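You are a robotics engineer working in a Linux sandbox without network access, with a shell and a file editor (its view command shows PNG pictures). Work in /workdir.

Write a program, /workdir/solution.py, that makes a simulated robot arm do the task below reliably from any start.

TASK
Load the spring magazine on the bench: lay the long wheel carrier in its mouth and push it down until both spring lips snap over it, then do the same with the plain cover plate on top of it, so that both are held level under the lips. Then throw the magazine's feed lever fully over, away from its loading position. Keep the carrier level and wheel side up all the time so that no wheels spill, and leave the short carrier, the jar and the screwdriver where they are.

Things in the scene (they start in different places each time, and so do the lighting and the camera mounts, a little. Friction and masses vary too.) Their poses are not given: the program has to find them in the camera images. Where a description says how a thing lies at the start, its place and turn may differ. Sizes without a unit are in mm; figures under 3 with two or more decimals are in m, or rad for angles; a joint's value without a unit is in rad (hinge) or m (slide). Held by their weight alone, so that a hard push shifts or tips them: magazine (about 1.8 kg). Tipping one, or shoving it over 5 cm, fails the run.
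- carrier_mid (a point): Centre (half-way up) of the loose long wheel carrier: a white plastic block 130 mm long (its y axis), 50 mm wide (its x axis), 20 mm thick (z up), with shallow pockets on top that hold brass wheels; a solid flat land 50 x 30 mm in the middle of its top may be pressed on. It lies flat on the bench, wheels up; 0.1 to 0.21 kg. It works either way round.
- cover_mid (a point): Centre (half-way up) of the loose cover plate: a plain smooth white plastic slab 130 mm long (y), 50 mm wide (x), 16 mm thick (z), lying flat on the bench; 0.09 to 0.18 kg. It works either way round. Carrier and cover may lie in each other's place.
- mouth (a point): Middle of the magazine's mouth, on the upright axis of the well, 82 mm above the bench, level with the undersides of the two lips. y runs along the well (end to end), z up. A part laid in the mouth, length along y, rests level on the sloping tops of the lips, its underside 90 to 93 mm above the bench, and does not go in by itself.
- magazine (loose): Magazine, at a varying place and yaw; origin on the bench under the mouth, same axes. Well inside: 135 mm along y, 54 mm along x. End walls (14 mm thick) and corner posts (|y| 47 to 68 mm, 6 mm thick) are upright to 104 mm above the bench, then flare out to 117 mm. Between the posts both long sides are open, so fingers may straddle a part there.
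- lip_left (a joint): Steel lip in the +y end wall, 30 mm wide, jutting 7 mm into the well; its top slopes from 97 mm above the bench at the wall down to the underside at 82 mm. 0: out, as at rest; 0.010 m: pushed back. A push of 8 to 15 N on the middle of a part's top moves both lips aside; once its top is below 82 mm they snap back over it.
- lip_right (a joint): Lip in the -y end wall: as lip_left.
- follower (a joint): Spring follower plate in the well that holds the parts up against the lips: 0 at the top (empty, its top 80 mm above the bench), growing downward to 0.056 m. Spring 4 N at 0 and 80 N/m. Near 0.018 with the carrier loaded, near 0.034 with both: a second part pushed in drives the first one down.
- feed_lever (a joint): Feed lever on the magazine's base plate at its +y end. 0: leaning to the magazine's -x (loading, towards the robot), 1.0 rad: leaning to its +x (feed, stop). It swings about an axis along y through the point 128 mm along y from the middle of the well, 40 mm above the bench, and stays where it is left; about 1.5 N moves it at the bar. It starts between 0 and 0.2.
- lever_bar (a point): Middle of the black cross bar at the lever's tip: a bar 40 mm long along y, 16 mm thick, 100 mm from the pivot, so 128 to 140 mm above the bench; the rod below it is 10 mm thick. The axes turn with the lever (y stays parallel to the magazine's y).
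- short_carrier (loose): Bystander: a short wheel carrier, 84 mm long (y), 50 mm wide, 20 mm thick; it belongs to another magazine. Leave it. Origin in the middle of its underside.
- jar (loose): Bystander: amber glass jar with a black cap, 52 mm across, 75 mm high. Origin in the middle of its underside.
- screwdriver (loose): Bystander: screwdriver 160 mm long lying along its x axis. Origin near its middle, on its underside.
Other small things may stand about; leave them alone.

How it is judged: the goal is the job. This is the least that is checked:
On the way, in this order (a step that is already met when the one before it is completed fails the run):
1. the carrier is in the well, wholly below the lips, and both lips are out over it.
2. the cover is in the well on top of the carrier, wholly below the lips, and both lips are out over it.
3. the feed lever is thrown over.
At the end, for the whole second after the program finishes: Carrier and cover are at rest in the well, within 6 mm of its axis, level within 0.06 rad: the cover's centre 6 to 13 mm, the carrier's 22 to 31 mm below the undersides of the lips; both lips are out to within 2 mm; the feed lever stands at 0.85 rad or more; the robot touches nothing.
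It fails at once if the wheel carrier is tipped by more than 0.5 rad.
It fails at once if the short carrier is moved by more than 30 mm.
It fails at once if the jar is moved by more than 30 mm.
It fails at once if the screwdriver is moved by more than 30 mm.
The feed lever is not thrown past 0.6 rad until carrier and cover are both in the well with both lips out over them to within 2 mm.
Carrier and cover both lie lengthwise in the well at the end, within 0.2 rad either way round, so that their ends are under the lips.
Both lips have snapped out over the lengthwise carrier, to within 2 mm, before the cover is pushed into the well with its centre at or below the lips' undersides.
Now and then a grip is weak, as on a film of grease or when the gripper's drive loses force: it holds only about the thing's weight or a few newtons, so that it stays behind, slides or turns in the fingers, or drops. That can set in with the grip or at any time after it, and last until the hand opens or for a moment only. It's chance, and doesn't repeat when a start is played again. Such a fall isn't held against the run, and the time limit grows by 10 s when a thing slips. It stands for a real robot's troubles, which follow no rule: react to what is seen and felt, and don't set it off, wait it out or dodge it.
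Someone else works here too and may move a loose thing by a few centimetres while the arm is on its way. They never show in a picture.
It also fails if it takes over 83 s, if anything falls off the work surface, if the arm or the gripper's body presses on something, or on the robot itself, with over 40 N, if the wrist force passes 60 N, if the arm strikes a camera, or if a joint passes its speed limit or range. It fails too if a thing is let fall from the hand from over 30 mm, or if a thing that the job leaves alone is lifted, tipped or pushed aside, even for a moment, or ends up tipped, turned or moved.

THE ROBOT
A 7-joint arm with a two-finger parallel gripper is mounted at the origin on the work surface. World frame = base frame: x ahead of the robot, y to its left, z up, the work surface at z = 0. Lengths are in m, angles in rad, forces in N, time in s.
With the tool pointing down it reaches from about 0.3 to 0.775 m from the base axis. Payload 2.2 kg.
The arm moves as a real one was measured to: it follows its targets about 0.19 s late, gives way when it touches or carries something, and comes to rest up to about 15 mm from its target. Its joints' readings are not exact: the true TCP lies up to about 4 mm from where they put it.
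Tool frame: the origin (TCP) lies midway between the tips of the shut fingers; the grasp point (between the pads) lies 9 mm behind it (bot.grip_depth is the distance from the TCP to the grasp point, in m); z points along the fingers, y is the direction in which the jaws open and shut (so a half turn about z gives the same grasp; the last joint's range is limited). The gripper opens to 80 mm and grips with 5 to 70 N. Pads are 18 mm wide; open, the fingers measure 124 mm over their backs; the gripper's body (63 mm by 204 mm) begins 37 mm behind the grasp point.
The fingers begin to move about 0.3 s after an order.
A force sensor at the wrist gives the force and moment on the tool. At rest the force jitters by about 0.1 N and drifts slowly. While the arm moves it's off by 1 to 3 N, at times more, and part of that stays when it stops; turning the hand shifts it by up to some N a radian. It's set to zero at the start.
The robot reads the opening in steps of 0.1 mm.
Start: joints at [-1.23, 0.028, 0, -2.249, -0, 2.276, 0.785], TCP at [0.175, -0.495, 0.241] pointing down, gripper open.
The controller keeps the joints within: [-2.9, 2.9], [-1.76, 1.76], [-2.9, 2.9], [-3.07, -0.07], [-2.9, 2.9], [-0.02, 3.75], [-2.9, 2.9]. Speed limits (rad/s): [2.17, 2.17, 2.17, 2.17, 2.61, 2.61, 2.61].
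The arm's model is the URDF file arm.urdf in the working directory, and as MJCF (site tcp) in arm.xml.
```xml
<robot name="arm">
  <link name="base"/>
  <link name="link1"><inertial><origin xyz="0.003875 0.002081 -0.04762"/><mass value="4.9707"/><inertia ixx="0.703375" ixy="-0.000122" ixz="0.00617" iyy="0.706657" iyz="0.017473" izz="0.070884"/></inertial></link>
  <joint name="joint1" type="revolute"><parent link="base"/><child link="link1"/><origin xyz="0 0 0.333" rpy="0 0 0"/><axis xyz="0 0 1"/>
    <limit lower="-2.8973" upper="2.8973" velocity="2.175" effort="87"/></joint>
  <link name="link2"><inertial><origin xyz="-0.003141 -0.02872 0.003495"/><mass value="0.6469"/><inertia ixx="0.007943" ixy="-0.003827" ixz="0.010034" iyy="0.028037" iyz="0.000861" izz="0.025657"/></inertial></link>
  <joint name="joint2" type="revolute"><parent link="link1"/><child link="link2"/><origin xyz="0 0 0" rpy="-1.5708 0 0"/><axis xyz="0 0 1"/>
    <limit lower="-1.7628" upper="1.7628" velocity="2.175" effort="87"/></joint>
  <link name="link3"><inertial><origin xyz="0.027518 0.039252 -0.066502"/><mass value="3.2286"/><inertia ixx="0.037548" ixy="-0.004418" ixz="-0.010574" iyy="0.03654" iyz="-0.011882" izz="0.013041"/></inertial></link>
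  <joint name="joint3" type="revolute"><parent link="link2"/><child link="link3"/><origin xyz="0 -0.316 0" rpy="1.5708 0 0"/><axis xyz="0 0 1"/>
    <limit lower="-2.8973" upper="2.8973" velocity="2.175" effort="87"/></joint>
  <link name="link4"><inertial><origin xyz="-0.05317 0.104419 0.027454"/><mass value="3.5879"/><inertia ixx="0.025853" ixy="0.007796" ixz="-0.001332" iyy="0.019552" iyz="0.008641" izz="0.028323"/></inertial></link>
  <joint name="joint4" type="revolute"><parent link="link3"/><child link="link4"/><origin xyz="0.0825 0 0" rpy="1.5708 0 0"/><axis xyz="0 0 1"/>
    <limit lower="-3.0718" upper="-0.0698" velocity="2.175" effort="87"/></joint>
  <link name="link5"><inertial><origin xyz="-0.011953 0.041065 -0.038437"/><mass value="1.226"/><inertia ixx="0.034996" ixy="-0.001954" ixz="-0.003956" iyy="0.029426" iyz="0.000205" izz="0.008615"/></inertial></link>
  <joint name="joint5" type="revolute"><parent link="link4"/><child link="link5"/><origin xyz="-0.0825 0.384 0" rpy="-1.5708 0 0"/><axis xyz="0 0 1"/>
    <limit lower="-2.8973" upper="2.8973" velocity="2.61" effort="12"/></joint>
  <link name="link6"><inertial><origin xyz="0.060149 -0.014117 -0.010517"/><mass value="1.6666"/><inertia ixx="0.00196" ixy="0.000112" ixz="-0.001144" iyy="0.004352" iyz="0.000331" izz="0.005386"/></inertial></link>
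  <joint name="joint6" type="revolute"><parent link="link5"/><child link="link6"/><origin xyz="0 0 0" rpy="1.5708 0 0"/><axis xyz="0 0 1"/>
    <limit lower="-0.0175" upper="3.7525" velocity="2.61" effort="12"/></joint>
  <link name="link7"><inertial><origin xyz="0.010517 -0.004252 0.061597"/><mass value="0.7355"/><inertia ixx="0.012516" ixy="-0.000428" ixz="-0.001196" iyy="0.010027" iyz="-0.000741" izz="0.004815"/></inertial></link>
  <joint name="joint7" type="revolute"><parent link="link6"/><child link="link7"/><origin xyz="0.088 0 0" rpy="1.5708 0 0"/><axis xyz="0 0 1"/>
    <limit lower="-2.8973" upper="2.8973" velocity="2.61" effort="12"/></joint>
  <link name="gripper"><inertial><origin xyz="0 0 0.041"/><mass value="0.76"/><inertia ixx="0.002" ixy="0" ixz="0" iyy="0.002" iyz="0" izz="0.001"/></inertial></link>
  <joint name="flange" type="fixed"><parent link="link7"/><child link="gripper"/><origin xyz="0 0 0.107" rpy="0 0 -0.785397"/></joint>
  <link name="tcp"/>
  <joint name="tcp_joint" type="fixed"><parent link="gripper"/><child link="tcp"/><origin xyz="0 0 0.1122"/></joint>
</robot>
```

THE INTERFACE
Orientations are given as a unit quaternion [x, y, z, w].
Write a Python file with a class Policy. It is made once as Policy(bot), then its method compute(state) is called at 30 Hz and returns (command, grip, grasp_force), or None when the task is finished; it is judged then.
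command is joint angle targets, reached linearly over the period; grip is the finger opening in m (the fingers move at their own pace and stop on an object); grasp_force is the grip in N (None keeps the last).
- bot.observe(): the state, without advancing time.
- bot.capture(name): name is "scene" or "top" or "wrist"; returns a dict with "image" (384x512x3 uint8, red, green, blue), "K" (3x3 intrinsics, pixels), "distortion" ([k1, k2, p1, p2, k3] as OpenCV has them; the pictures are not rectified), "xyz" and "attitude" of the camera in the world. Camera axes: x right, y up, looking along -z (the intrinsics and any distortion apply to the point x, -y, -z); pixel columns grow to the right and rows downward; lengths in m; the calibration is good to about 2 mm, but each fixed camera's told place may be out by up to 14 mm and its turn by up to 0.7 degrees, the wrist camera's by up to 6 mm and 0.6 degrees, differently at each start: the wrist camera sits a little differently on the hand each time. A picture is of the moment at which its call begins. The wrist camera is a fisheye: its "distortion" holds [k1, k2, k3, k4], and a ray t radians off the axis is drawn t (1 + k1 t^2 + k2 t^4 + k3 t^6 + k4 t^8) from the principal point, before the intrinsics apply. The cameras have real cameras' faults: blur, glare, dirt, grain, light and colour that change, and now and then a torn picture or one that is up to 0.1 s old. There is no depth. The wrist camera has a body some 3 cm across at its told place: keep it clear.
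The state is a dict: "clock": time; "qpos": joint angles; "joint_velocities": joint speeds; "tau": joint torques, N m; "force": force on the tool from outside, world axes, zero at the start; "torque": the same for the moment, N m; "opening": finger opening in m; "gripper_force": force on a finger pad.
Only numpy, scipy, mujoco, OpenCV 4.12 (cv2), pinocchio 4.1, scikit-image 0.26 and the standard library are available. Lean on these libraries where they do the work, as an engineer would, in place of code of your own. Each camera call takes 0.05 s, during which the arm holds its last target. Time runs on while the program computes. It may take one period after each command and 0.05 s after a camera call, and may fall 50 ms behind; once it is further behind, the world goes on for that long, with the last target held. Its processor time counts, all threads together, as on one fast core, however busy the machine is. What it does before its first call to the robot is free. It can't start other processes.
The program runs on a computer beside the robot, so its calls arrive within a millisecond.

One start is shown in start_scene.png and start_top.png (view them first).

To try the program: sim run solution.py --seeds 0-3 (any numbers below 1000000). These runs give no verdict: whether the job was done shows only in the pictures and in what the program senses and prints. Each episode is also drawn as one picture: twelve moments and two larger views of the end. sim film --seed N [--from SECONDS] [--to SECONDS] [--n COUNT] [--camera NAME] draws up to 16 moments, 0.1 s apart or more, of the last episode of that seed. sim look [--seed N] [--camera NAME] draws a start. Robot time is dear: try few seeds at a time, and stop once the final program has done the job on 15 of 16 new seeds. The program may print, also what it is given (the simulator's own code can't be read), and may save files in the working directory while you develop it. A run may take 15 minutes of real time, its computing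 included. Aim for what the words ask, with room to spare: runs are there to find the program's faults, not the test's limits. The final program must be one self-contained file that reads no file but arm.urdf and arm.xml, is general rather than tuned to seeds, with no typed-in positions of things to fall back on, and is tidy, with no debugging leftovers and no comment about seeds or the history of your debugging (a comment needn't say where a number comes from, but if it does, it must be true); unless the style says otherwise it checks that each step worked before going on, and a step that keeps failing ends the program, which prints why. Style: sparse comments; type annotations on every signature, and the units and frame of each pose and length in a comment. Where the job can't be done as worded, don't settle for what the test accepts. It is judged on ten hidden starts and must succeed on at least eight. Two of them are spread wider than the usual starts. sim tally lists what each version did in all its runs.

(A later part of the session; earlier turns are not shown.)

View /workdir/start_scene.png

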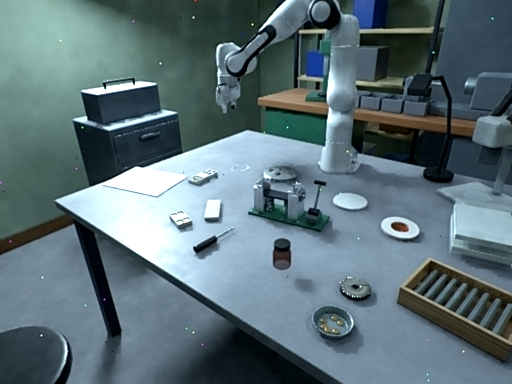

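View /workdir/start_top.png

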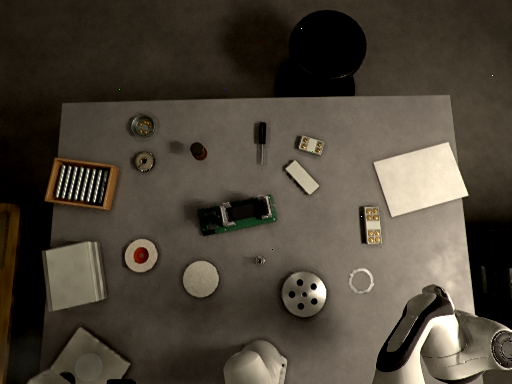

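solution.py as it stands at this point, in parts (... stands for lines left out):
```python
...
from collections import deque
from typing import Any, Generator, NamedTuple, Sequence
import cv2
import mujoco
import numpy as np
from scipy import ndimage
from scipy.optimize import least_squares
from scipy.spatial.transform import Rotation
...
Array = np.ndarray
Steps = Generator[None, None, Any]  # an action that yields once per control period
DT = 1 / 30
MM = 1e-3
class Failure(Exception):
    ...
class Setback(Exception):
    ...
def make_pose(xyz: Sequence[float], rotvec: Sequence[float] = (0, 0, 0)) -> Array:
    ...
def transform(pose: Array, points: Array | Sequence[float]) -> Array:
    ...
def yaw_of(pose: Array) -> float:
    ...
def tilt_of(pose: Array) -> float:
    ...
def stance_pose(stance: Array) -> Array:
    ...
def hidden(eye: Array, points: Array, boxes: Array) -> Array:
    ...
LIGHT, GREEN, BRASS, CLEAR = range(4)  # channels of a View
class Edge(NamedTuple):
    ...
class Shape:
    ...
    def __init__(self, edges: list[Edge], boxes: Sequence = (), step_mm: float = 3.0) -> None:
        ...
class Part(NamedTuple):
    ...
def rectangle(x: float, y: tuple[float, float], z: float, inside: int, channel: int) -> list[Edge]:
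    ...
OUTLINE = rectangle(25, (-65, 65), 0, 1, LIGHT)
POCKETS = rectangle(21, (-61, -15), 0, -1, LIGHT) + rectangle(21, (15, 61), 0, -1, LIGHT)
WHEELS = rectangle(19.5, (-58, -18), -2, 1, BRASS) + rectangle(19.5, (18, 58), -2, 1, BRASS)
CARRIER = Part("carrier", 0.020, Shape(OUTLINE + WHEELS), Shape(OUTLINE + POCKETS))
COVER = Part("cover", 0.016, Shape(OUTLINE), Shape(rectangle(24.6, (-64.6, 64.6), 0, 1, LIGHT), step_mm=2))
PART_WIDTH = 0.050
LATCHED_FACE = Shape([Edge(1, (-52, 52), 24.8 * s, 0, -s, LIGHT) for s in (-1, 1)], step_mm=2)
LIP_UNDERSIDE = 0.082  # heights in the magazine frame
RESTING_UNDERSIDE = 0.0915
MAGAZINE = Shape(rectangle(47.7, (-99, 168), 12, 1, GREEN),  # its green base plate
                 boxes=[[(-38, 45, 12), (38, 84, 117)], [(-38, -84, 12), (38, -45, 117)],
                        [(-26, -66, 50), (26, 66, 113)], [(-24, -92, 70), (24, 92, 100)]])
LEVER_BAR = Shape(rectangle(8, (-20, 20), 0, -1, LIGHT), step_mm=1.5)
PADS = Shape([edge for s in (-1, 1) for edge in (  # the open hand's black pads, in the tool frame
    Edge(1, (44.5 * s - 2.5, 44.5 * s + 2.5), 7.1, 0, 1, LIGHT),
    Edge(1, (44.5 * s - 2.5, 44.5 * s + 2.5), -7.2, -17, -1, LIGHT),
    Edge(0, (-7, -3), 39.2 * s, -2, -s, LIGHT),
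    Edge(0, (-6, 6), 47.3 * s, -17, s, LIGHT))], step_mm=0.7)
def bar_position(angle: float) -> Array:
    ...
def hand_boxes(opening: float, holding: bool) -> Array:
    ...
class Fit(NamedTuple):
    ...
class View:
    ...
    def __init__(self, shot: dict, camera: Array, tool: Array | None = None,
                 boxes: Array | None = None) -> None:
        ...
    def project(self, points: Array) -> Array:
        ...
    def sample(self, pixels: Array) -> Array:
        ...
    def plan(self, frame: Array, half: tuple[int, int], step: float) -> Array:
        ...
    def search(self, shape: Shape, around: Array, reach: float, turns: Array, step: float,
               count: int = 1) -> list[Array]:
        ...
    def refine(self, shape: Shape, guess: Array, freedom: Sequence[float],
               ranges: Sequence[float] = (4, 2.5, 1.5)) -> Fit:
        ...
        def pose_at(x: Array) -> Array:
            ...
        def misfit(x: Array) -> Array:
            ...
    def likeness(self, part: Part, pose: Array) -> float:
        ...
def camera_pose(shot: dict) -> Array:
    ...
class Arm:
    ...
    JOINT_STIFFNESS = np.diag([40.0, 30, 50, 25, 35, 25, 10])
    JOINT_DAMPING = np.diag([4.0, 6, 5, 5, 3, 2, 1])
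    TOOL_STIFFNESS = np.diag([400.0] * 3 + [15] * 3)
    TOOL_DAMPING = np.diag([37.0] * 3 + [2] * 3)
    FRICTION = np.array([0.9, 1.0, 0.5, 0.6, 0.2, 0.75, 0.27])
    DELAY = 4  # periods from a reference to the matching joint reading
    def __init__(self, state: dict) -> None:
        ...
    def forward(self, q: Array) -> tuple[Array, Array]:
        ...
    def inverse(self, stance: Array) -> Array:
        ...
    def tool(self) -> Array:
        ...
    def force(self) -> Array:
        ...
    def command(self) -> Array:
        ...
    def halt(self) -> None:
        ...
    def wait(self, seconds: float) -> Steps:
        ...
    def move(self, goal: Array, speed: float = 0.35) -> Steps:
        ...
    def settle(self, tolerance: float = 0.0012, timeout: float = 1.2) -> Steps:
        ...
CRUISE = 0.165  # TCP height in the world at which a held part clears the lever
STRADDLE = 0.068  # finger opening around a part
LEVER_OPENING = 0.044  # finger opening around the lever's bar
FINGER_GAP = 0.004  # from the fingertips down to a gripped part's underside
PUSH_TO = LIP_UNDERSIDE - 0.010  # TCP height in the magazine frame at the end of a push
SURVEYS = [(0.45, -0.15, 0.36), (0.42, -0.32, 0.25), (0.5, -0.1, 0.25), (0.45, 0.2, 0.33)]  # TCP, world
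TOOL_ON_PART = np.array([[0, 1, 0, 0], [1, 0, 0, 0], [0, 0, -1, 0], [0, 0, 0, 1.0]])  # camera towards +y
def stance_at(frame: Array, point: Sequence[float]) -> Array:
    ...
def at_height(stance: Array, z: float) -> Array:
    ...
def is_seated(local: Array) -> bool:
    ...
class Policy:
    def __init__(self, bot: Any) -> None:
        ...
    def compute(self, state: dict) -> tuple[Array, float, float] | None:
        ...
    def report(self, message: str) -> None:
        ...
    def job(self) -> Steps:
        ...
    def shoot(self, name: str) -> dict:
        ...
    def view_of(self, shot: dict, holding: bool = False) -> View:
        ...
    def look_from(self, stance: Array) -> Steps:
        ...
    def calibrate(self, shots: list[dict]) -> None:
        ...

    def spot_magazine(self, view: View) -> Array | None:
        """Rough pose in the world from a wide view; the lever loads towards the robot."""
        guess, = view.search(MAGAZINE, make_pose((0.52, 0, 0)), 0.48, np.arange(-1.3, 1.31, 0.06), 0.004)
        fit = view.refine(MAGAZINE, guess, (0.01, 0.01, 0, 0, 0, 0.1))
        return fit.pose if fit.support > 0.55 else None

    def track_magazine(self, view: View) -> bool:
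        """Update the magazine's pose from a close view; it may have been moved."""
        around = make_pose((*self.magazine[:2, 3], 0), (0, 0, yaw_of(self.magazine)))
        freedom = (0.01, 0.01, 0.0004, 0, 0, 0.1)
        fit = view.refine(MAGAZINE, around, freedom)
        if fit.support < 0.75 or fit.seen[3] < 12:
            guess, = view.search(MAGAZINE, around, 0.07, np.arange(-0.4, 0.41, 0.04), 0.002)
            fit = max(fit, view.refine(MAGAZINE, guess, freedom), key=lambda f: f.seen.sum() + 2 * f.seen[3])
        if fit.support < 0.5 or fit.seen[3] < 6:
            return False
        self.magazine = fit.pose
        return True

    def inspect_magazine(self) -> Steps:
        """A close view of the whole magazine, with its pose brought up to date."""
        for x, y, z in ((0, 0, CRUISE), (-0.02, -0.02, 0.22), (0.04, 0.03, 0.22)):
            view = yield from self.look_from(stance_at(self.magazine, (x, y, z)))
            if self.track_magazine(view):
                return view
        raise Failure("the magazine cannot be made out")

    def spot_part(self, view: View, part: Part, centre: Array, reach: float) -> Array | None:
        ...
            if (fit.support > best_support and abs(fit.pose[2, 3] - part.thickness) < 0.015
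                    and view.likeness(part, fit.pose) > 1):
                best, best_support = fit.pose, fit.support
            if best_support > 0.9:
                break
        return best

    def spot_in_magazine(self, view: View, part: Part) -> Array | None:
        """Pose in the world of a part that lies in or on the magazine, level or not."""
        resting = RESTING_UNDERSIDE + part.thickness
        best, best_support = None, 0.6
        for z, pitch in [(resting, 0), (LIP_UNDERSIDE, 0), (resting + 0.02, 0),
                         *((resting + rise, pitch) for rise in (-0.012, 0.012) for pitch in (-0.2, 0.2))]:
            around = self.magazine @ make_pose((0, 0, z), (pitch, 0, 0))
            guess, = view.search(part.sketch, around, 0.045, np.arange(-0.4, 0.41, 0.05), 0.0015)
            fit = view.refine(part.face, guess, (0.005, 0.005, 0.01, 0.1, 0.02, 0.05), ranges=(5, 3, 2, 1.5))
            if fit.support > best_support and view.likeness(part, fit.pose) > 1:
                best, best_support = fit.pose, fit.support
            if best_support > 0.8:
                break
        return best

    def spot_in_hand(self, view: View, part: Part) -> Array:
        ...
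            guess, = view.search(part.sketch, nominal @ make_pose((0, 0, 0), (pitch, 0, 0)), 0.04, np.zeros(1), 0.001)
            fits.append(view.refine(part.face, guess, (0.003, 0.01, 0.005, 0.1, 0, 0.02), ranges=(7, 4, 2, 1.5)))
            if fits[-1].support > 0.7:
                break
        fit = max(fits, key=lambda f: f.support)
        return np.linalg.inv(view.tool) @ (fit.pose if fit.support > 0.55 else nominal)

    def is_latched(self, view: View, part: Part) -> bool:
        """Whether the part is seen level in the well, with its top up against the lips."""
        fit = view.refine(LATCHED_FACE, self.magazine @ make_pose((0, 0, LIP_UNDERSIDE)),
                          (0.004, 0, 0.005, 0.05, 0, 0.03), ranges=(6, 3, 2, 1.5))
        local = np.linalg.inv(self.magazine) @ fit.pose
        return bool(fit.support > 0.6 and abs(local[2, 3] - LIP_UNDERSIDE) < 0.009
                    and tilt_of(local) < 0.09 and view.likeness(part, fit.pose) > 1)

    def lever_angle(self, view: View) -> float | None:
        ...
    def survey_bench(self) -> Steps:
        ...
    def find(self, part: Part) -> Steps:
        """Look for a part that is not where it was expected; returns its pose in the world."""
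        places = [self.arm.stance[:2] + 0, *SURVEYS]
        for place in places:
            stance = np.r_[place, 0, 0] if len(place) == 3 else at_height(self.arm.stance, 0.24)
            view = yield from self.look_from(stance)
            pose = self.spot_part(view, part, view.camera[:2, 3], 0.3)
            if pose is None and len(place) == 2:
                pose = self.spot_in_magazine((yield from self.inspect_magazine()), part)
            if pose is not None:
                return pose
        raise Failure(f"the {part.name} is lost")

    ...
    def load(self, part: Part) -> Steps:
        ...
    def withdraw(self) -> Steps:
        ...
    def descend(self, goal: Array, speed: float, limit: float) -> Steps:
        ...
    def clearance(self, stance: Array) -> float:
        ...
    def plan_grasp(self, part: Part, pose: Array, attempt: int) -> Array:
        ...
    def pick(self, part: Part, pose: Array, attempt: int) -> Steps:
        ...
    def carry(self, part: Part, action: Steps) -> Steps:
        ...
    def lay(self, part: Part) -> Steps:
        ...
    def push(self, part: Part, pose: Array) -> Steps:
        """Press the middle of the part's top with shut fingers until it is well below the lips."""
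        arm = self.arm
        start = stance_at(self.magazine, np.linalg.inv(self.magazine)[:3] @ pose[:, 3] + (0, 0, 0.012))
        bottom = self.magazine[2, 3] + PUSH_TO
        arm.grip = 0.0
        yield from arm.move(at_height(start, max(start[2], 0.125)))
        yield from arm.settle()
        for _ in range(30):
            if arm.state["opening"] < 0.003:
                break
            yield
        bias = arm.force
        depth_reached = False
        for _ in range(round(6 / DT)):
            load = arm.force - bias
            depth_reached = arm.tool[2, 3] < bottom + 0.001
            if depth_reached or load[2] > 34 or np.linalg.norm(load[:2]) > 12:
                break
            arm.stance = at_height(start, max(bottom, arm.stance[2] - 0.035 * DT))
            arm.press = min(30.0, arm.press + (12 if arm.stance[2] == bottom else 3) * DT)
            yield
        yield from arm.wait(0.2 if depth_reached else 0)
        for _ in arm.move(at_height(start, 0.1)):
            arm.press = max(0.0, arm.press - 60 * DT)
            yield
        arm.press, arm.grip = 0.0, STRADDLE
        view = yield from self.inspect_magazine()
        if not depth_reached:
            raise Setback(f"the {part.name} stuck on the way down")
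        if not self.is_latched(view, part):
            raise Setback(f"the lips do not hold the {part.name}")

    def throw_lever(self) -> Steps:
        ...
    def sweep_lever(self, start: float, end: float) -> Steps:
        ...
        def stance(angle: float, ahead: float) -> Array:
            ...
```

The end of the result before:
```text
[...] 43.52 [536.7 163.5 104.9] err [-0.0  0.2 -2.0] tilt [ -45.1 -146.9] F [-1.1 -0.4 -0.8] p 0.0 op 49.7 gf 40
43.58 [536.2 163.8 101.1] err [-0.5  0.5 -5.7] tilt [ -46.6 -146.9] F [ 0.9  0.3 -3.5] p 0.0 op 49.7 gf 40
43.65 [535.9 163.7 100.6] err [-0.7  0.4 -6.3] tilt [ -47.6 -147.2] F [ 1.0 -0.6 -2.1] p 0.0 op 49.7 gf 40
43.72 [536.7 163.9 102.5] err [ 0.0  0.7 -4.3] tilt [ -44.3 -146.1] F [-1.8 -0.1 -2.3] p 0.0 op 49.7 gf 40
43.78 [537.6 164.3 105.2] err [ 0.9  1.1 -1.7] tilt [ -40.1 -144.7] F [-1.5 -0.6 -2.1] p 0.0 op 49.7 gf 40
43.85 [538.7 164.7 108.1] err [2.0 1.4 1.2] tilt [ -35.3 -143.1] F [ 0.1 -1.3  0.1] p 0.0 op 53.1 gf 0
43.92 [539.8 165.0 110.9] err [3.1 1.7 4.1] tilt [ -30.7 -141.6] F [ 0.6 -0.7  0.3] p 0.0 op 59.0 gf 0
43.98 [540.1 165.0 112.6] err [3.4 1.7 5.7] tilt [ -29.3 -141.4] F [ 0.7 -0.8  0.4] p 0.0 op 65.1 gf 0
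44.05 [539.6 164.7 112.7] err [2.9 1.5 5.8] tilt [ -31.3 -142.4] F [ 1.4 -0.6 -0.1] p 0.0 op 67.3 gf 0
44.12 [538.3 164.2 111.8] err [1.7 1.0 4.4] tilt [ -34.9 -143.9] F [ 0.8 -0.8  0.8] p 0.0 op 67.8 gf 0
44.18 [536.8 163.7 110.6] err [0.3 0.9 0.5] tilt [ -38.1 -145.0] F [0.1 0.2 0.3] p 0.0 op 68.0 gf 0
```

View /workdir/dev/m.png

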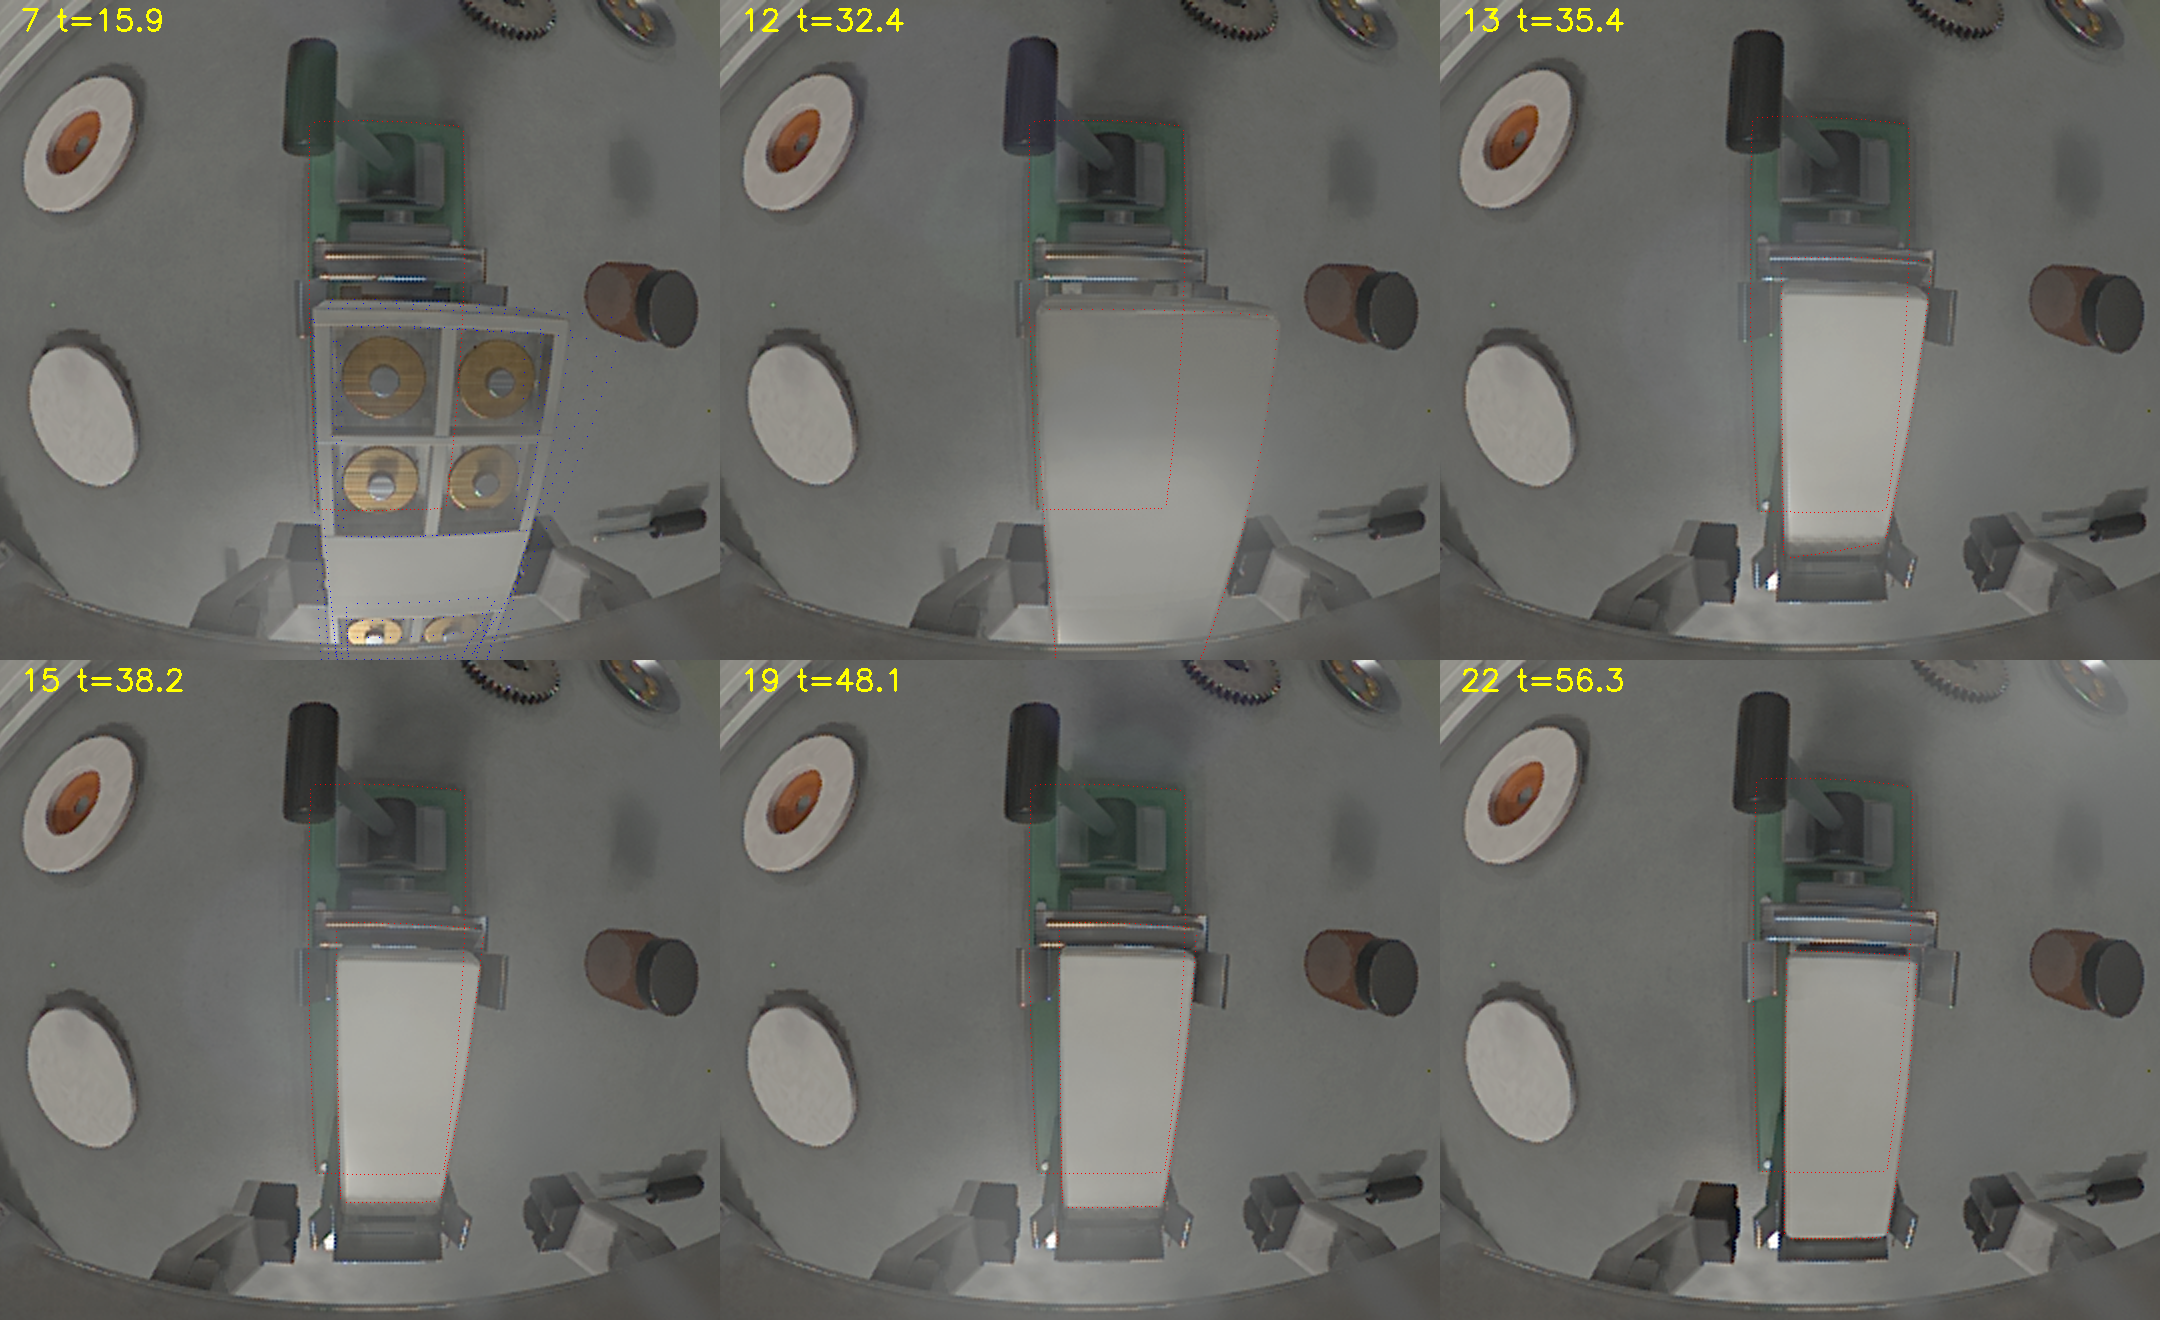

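```bash
cd /workdir; for s in $(seq 100 139); do sim look --seed $s --camera wrist; done | sed 's/picture: //' > dev/wristlooks.txt; cat > dev/t3.py <<'E'
exec(open('dev/v.py').read())
for f in sorted(glob.glob('data/r_*')):
    R=pickle.load(open(f,'rb')); s=R['shots'][2]; told=np.linalg.inv(ARM.forward(s['q'])[0])@camera_pose(s)
    print(f,told[:3,3]*1e3,Rotation.from_matrix(told[:3,:3]).as_rotvec()*1e3,s['K'][[0,0,1],[0,2,2]],[desc(x['pose'])+' %.2f'%x['support'] for x in R['fits'] if x['name']=='pads'])
    print('   mag z',np.array([x['pose'][2,3]*1e3 for x in R['fits'] if x['by']=='track_magazine']))
    for x in R['fits']:
        if x['by'] in('spot_in_magazine','is_latched') and x['support']>.6: print('   ',x['name'],desc(np.linalg.inv(R['shots'][x['shot']]['magazine'])@x['pose']),'%.2f'%x['support'])
    print('   ',[(np.round(l['tool'][2,3]*1e3),l['force']) for k,l in zip(R['log'],R['log'][1:]) if l['where']=='load/lay/wait' and k['where']!=l['where']])
out=[]
for f in open('dev/wristlooks.txt').read().split():
    sh=dict(s,image=cv2.imread(f)[...,::-1]); fit=View(sh,told).refine(PADS,np.eye(4),(0.004, 0.004, 0.004, 0, 0, 0.006), ranges=(12, 6, 3, 2)); out.append(np.r_[fit.pose[:3,3]*1e3,yaw_of(fit.pose)*1e3,fit.support]); print(out[-1],np.linalg.norm(out[-1][:3]).round(1))
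out=np.array(out);o=out[out[:,4]>.75];print(o.mean(0),o.std(0))
E
python3 dev/t3.py
```

```text
data/r_215559841.pkl [ 69.15 -14.72 -92.27] [-259.51 -257.57 1554.59] [197.35 255.18 199.4 ] ['[-1.67 -3.16 -3.75] yaw -0.002 tilt 0.000 0.92']
   mag z [ 0.   -3.33 -2.41 -3.25 -3.25 -2.17 -2.51 -2.01 -2.95  2.62  2.62 -2.46 -1.95 -2.73 -2.52 -1.86]
    carrier [ -0.06  -0.04 113.81] yaw -0.005 tilt 0.088 0.95
    latched [ 1.69 -2.25 85.45] yaw 0.001 tilt 0.068 0.80
    carrier [ 1.12  1.98 85.29] yaw 0.010 tilt 0.110 0.71
    latched [ 1.46  1.29 85.23] yaw -0.001 tilt 0.029 0.80
    cover [ -0.33   0.03 106.88] yaw -0.005 tilt 0.063 0.91
    latched [ 0.3  -0.98 75.22] yaw -0.011 tilt 0.010 0.89
    latched [ 2.85 -4.12 80.47] yaw -0.039 tilt 0.013 0.95
    [(np.float64(98.0), array([-0.39,  0.85,  2.1 ])), (np.float64(96.0), array([-0.87,  0.92, -0.55]))]
data/r_215712582.pkl [ 69.15 -14.72 -92.27] [-259.51 -257.57 1554.59] [197.35 255.18 199.4 ] ['[-2.78 -2.94 -2.76] yaw -0.006 tilt 0.000 0.97']
   mag z [ 0.   -1.92 -1.63 -2.4  -2.11 -2.36 -2.47 -1.72 -3.03 -1.66]
    carrier [ -1.19   0.17 114.95] yaw 0.000 tilt 0.011 0.97
    latched [ 1.59 -0.02 87.51] yaw 0.000 tilt 0.005 0.98
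    cover [ -0.55   1.81 109.36] yaw 0.000 tilt 0.027 1.00
    latched [ 1.6  -0.41 82.95] yaw 0.002 tilt 0.000 0.99
    [(np.float64(96.0), array([0.4 , 2.04, 1.43])), (np.float64(99.0), array([ 0.38, -0.26, -0.64]))]
data/r_215717290.pkl [ 69.15 -14.71 -92.27] [-259.51 -257.57 1554.59] [197.35 255.18 199.4 ] ['[-4.3   2.06 -1.21] yaw 0.008 tilt 0.000 0.91']
   mag z [-0.02 -4.   -4.76 -5.57 -5.17 -5.21 -4.9  -4.86 -5.39 -5.6  -4.74 -4.42 -4.44]
    carrier [ -2.66   0.78 116.67] yaw 0.008 tilt 0.037 0.89
    latched [-0.04 -0.39 89.87] yaw 0.001 tilt 0.009 0.97
    cover [ -0.88  11.33 112.25] yaw -0.009 tilt 0.051 0.95
    cover [ -0.68  11.07 111.26] yaw -0.006 tilt 0.033 0.96
    cover [ -3.22  -2.22 109.8 ] yaw -0.003 tilt 0.014 1.00
    latched [-0.49 -0.46 85.29] yaw -0.003 tilt 0.017 1.00
    [(np.float64(113.0), array([-2.88,  2.31,  2.27])), (np.float64(106.0), array([-4.97,  1.43,  2.8 ])), (np.float64(111.0), array([-1.55,  2.79,  1.87]))]
data/r_215732595.pkl [ 69.14 -14.72 -92.26] [-259.51 -257.57 1554.59] [197.35 255.18 199.4 ] ['[ 0.08 -1.34 -3.5 ] yaw -0.002 tilt 0.000 0.99']
   mag z [-4.65 -4.44 -4.04 -4.23 -3.76 -3.89 -4.24 -4.19 -4.35]
    carrier [ -0.41   0.73 117.37] yaw -0.004 tilt 0.012 0.93
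    latched [ 0.75  0.36 88.8 ] yaw 0.000 tilt 0.011 0.95
    cover [ -0.38  -0.65 109.45] yaw -0.004 tilt 0.070 1.00
    latched [ 1.    0.22 84.88] yaw -0.000 tilt 0.011 0.96
    [(np.float64(95.0), array([-0.54,  1.62,  2.77])), (np.float64(104.0), array([-4.42,  1.17,  6.66]))]
data/r_215741073.pkl [ 69.15 -14.71 -92.27] [-259.5  -257.56 1554.6 ] [197.35 255.18 199.4 ] ['[-3.06  1.59 -6.67] yaw 0.006 tilt 0.000 0.92']
   mag z [-2.02 -1.86 -2.72 -2.31 -3.15 -3.09 -3.02 -3.04 -3.25 -2.27 -2.93 -1.95 -1.95 -2.88 -3.09 -2.03 -2.57]
    carrier [  0.4    0.18 115.37] yaw -0.001 tilt 0.023 0.96
    latched [ 0.84  0.58 86.06] yaw -0.001 tilt 0.000 0.98
    cover [ -0.15  10.86 117.91] yaw -0.011 tilt 0.249 0.89
    cover [  0.26  11.02 112.04] yaw -0.007 tilt 0.159 0.97
    cover [  0.93  13.9  111.03] yaw -0.004 tilt 0.079 0.91
    cover [  0.53  11.06 107.99] yaw -0.004 tilt 0.062 0.95
    cover [ -0.39  -1.51 107.81] yaw -0.008 tilt 0.084 0.99
    latched [ 1.09  0.06 82.43] yaw 0.002 tilt 0.004 0.99
    [(np.float64(108.0), array([-1.84,  2.61,  4.46])), (np.float64(106.0), array([-1.98, -1.69,  3.78])), (np.float64(107.0), array([-0.38, -0.28,  4.72])), (np.float64(106.0), array([-0.1 , -0.4 ,  3.02]))]
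[-3.58 -0.6  -3.24  6.59  0.99] 4.9
[-1.46 -0.08 -5.03 -5.5   0.94] 5.2
[ 2.81 -1.4   1.97  0.04  0.92] 3.7
[-1.3   3.33 -3.44  4.94  0.9 ] 5.0
[-2.45 -1.65 -4.25  4.26  0.99] 5.2
[ 1.81  4.78 -3.68 -7.85  0.93] 6.3
[ 0.61  1.26 -4.16  0.28  0.93] 4.4
[-0.49  1.73  0.3  -8.62  1.  ] 1.8
[-4.01 -0.28  0.24  6.03  0.99] 4.0
[-5.19  3.07  3.83 -1.17  0.59] 7.1
[-2.62 -0.32 -6.02  0.79  0.9 ] 6.6
[-1.29  0.69 -3.61 -7.66  0.91] 3.9
[ 1.48  2.84 -4.07 -6.8   0.92] 5.2
[ 5.71  0.5  -3.13  7.92  0.93] 6.5
[-8.1  -2.51  7.87  1.79  0.44] 11.6
[ 2.07 -0.08  3.45  0.5   0.98] 4.0
[ 4.58 -2.82 -0.85  9.66  1.  ] 5.4
[ 2.29 -0.08  2.48  4.01  0.97] 3.4
[ 1.23 -1.65 -0.83  9.25  0.94] 2.2
[-5.21  1.37 -5.29  9.7   0.98] 7.6
[ 0.89 -2.56 -0.97  5.82  0.97] 2.9
[ 4.33  2.88 -4.95 -4.09  0.9 ] 7.2
[-1.58  1.06  0.46  5.86  0.93] 2.0
[-6.17 -3.55  2.4  13.63  0.42] 7.5
[-2.84  0.91 -1.49 -3.25  0.85] 3.3
[-5.14 -0.36  4.16  3.98  0.44] 6.6
[-6.51  3.22  4.65 -0.09  0.55] 8.6
[-1.83 -1.08 -0.04 -4.22  0.98] 2.1
[ 4.28  3.23 -2.36  5.83  0.88] 5.9
[-1.54 -2.88 -1.1   1.82  0.92] 3.4
[-2.48  4.79 -1.97 -5.44  0.98] 5.7
[ 3.05 -1.24 -1.76 -4.1   0.89] 3.7
[ 1.17  2.79 -4.64  0.91  0.92] 5.5
[ 4.09 -0.59 -4.78  3.1   0.91] 6.3
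[ 3.53 -3.27 -0.44  8.44  0.91] 4.8
[-1.51 -1.39  3.14 -1.27  0.94] 3.8
[ 2.21 -5.17 -0.28 -1.37  0.92] 5.6
[ 5.36  2.27 -1.5   6.08  0.97] 6.0
[-2.06 -1.6   4.32 -0.42  0.51] 5.0
[-1.99 -2.37 -5.58  7.12  0.91] 6.4
[ 0.45  0.14 -1.98  1.43  0.94] [2.9  2.32 2.54 5.55 0.04]
```

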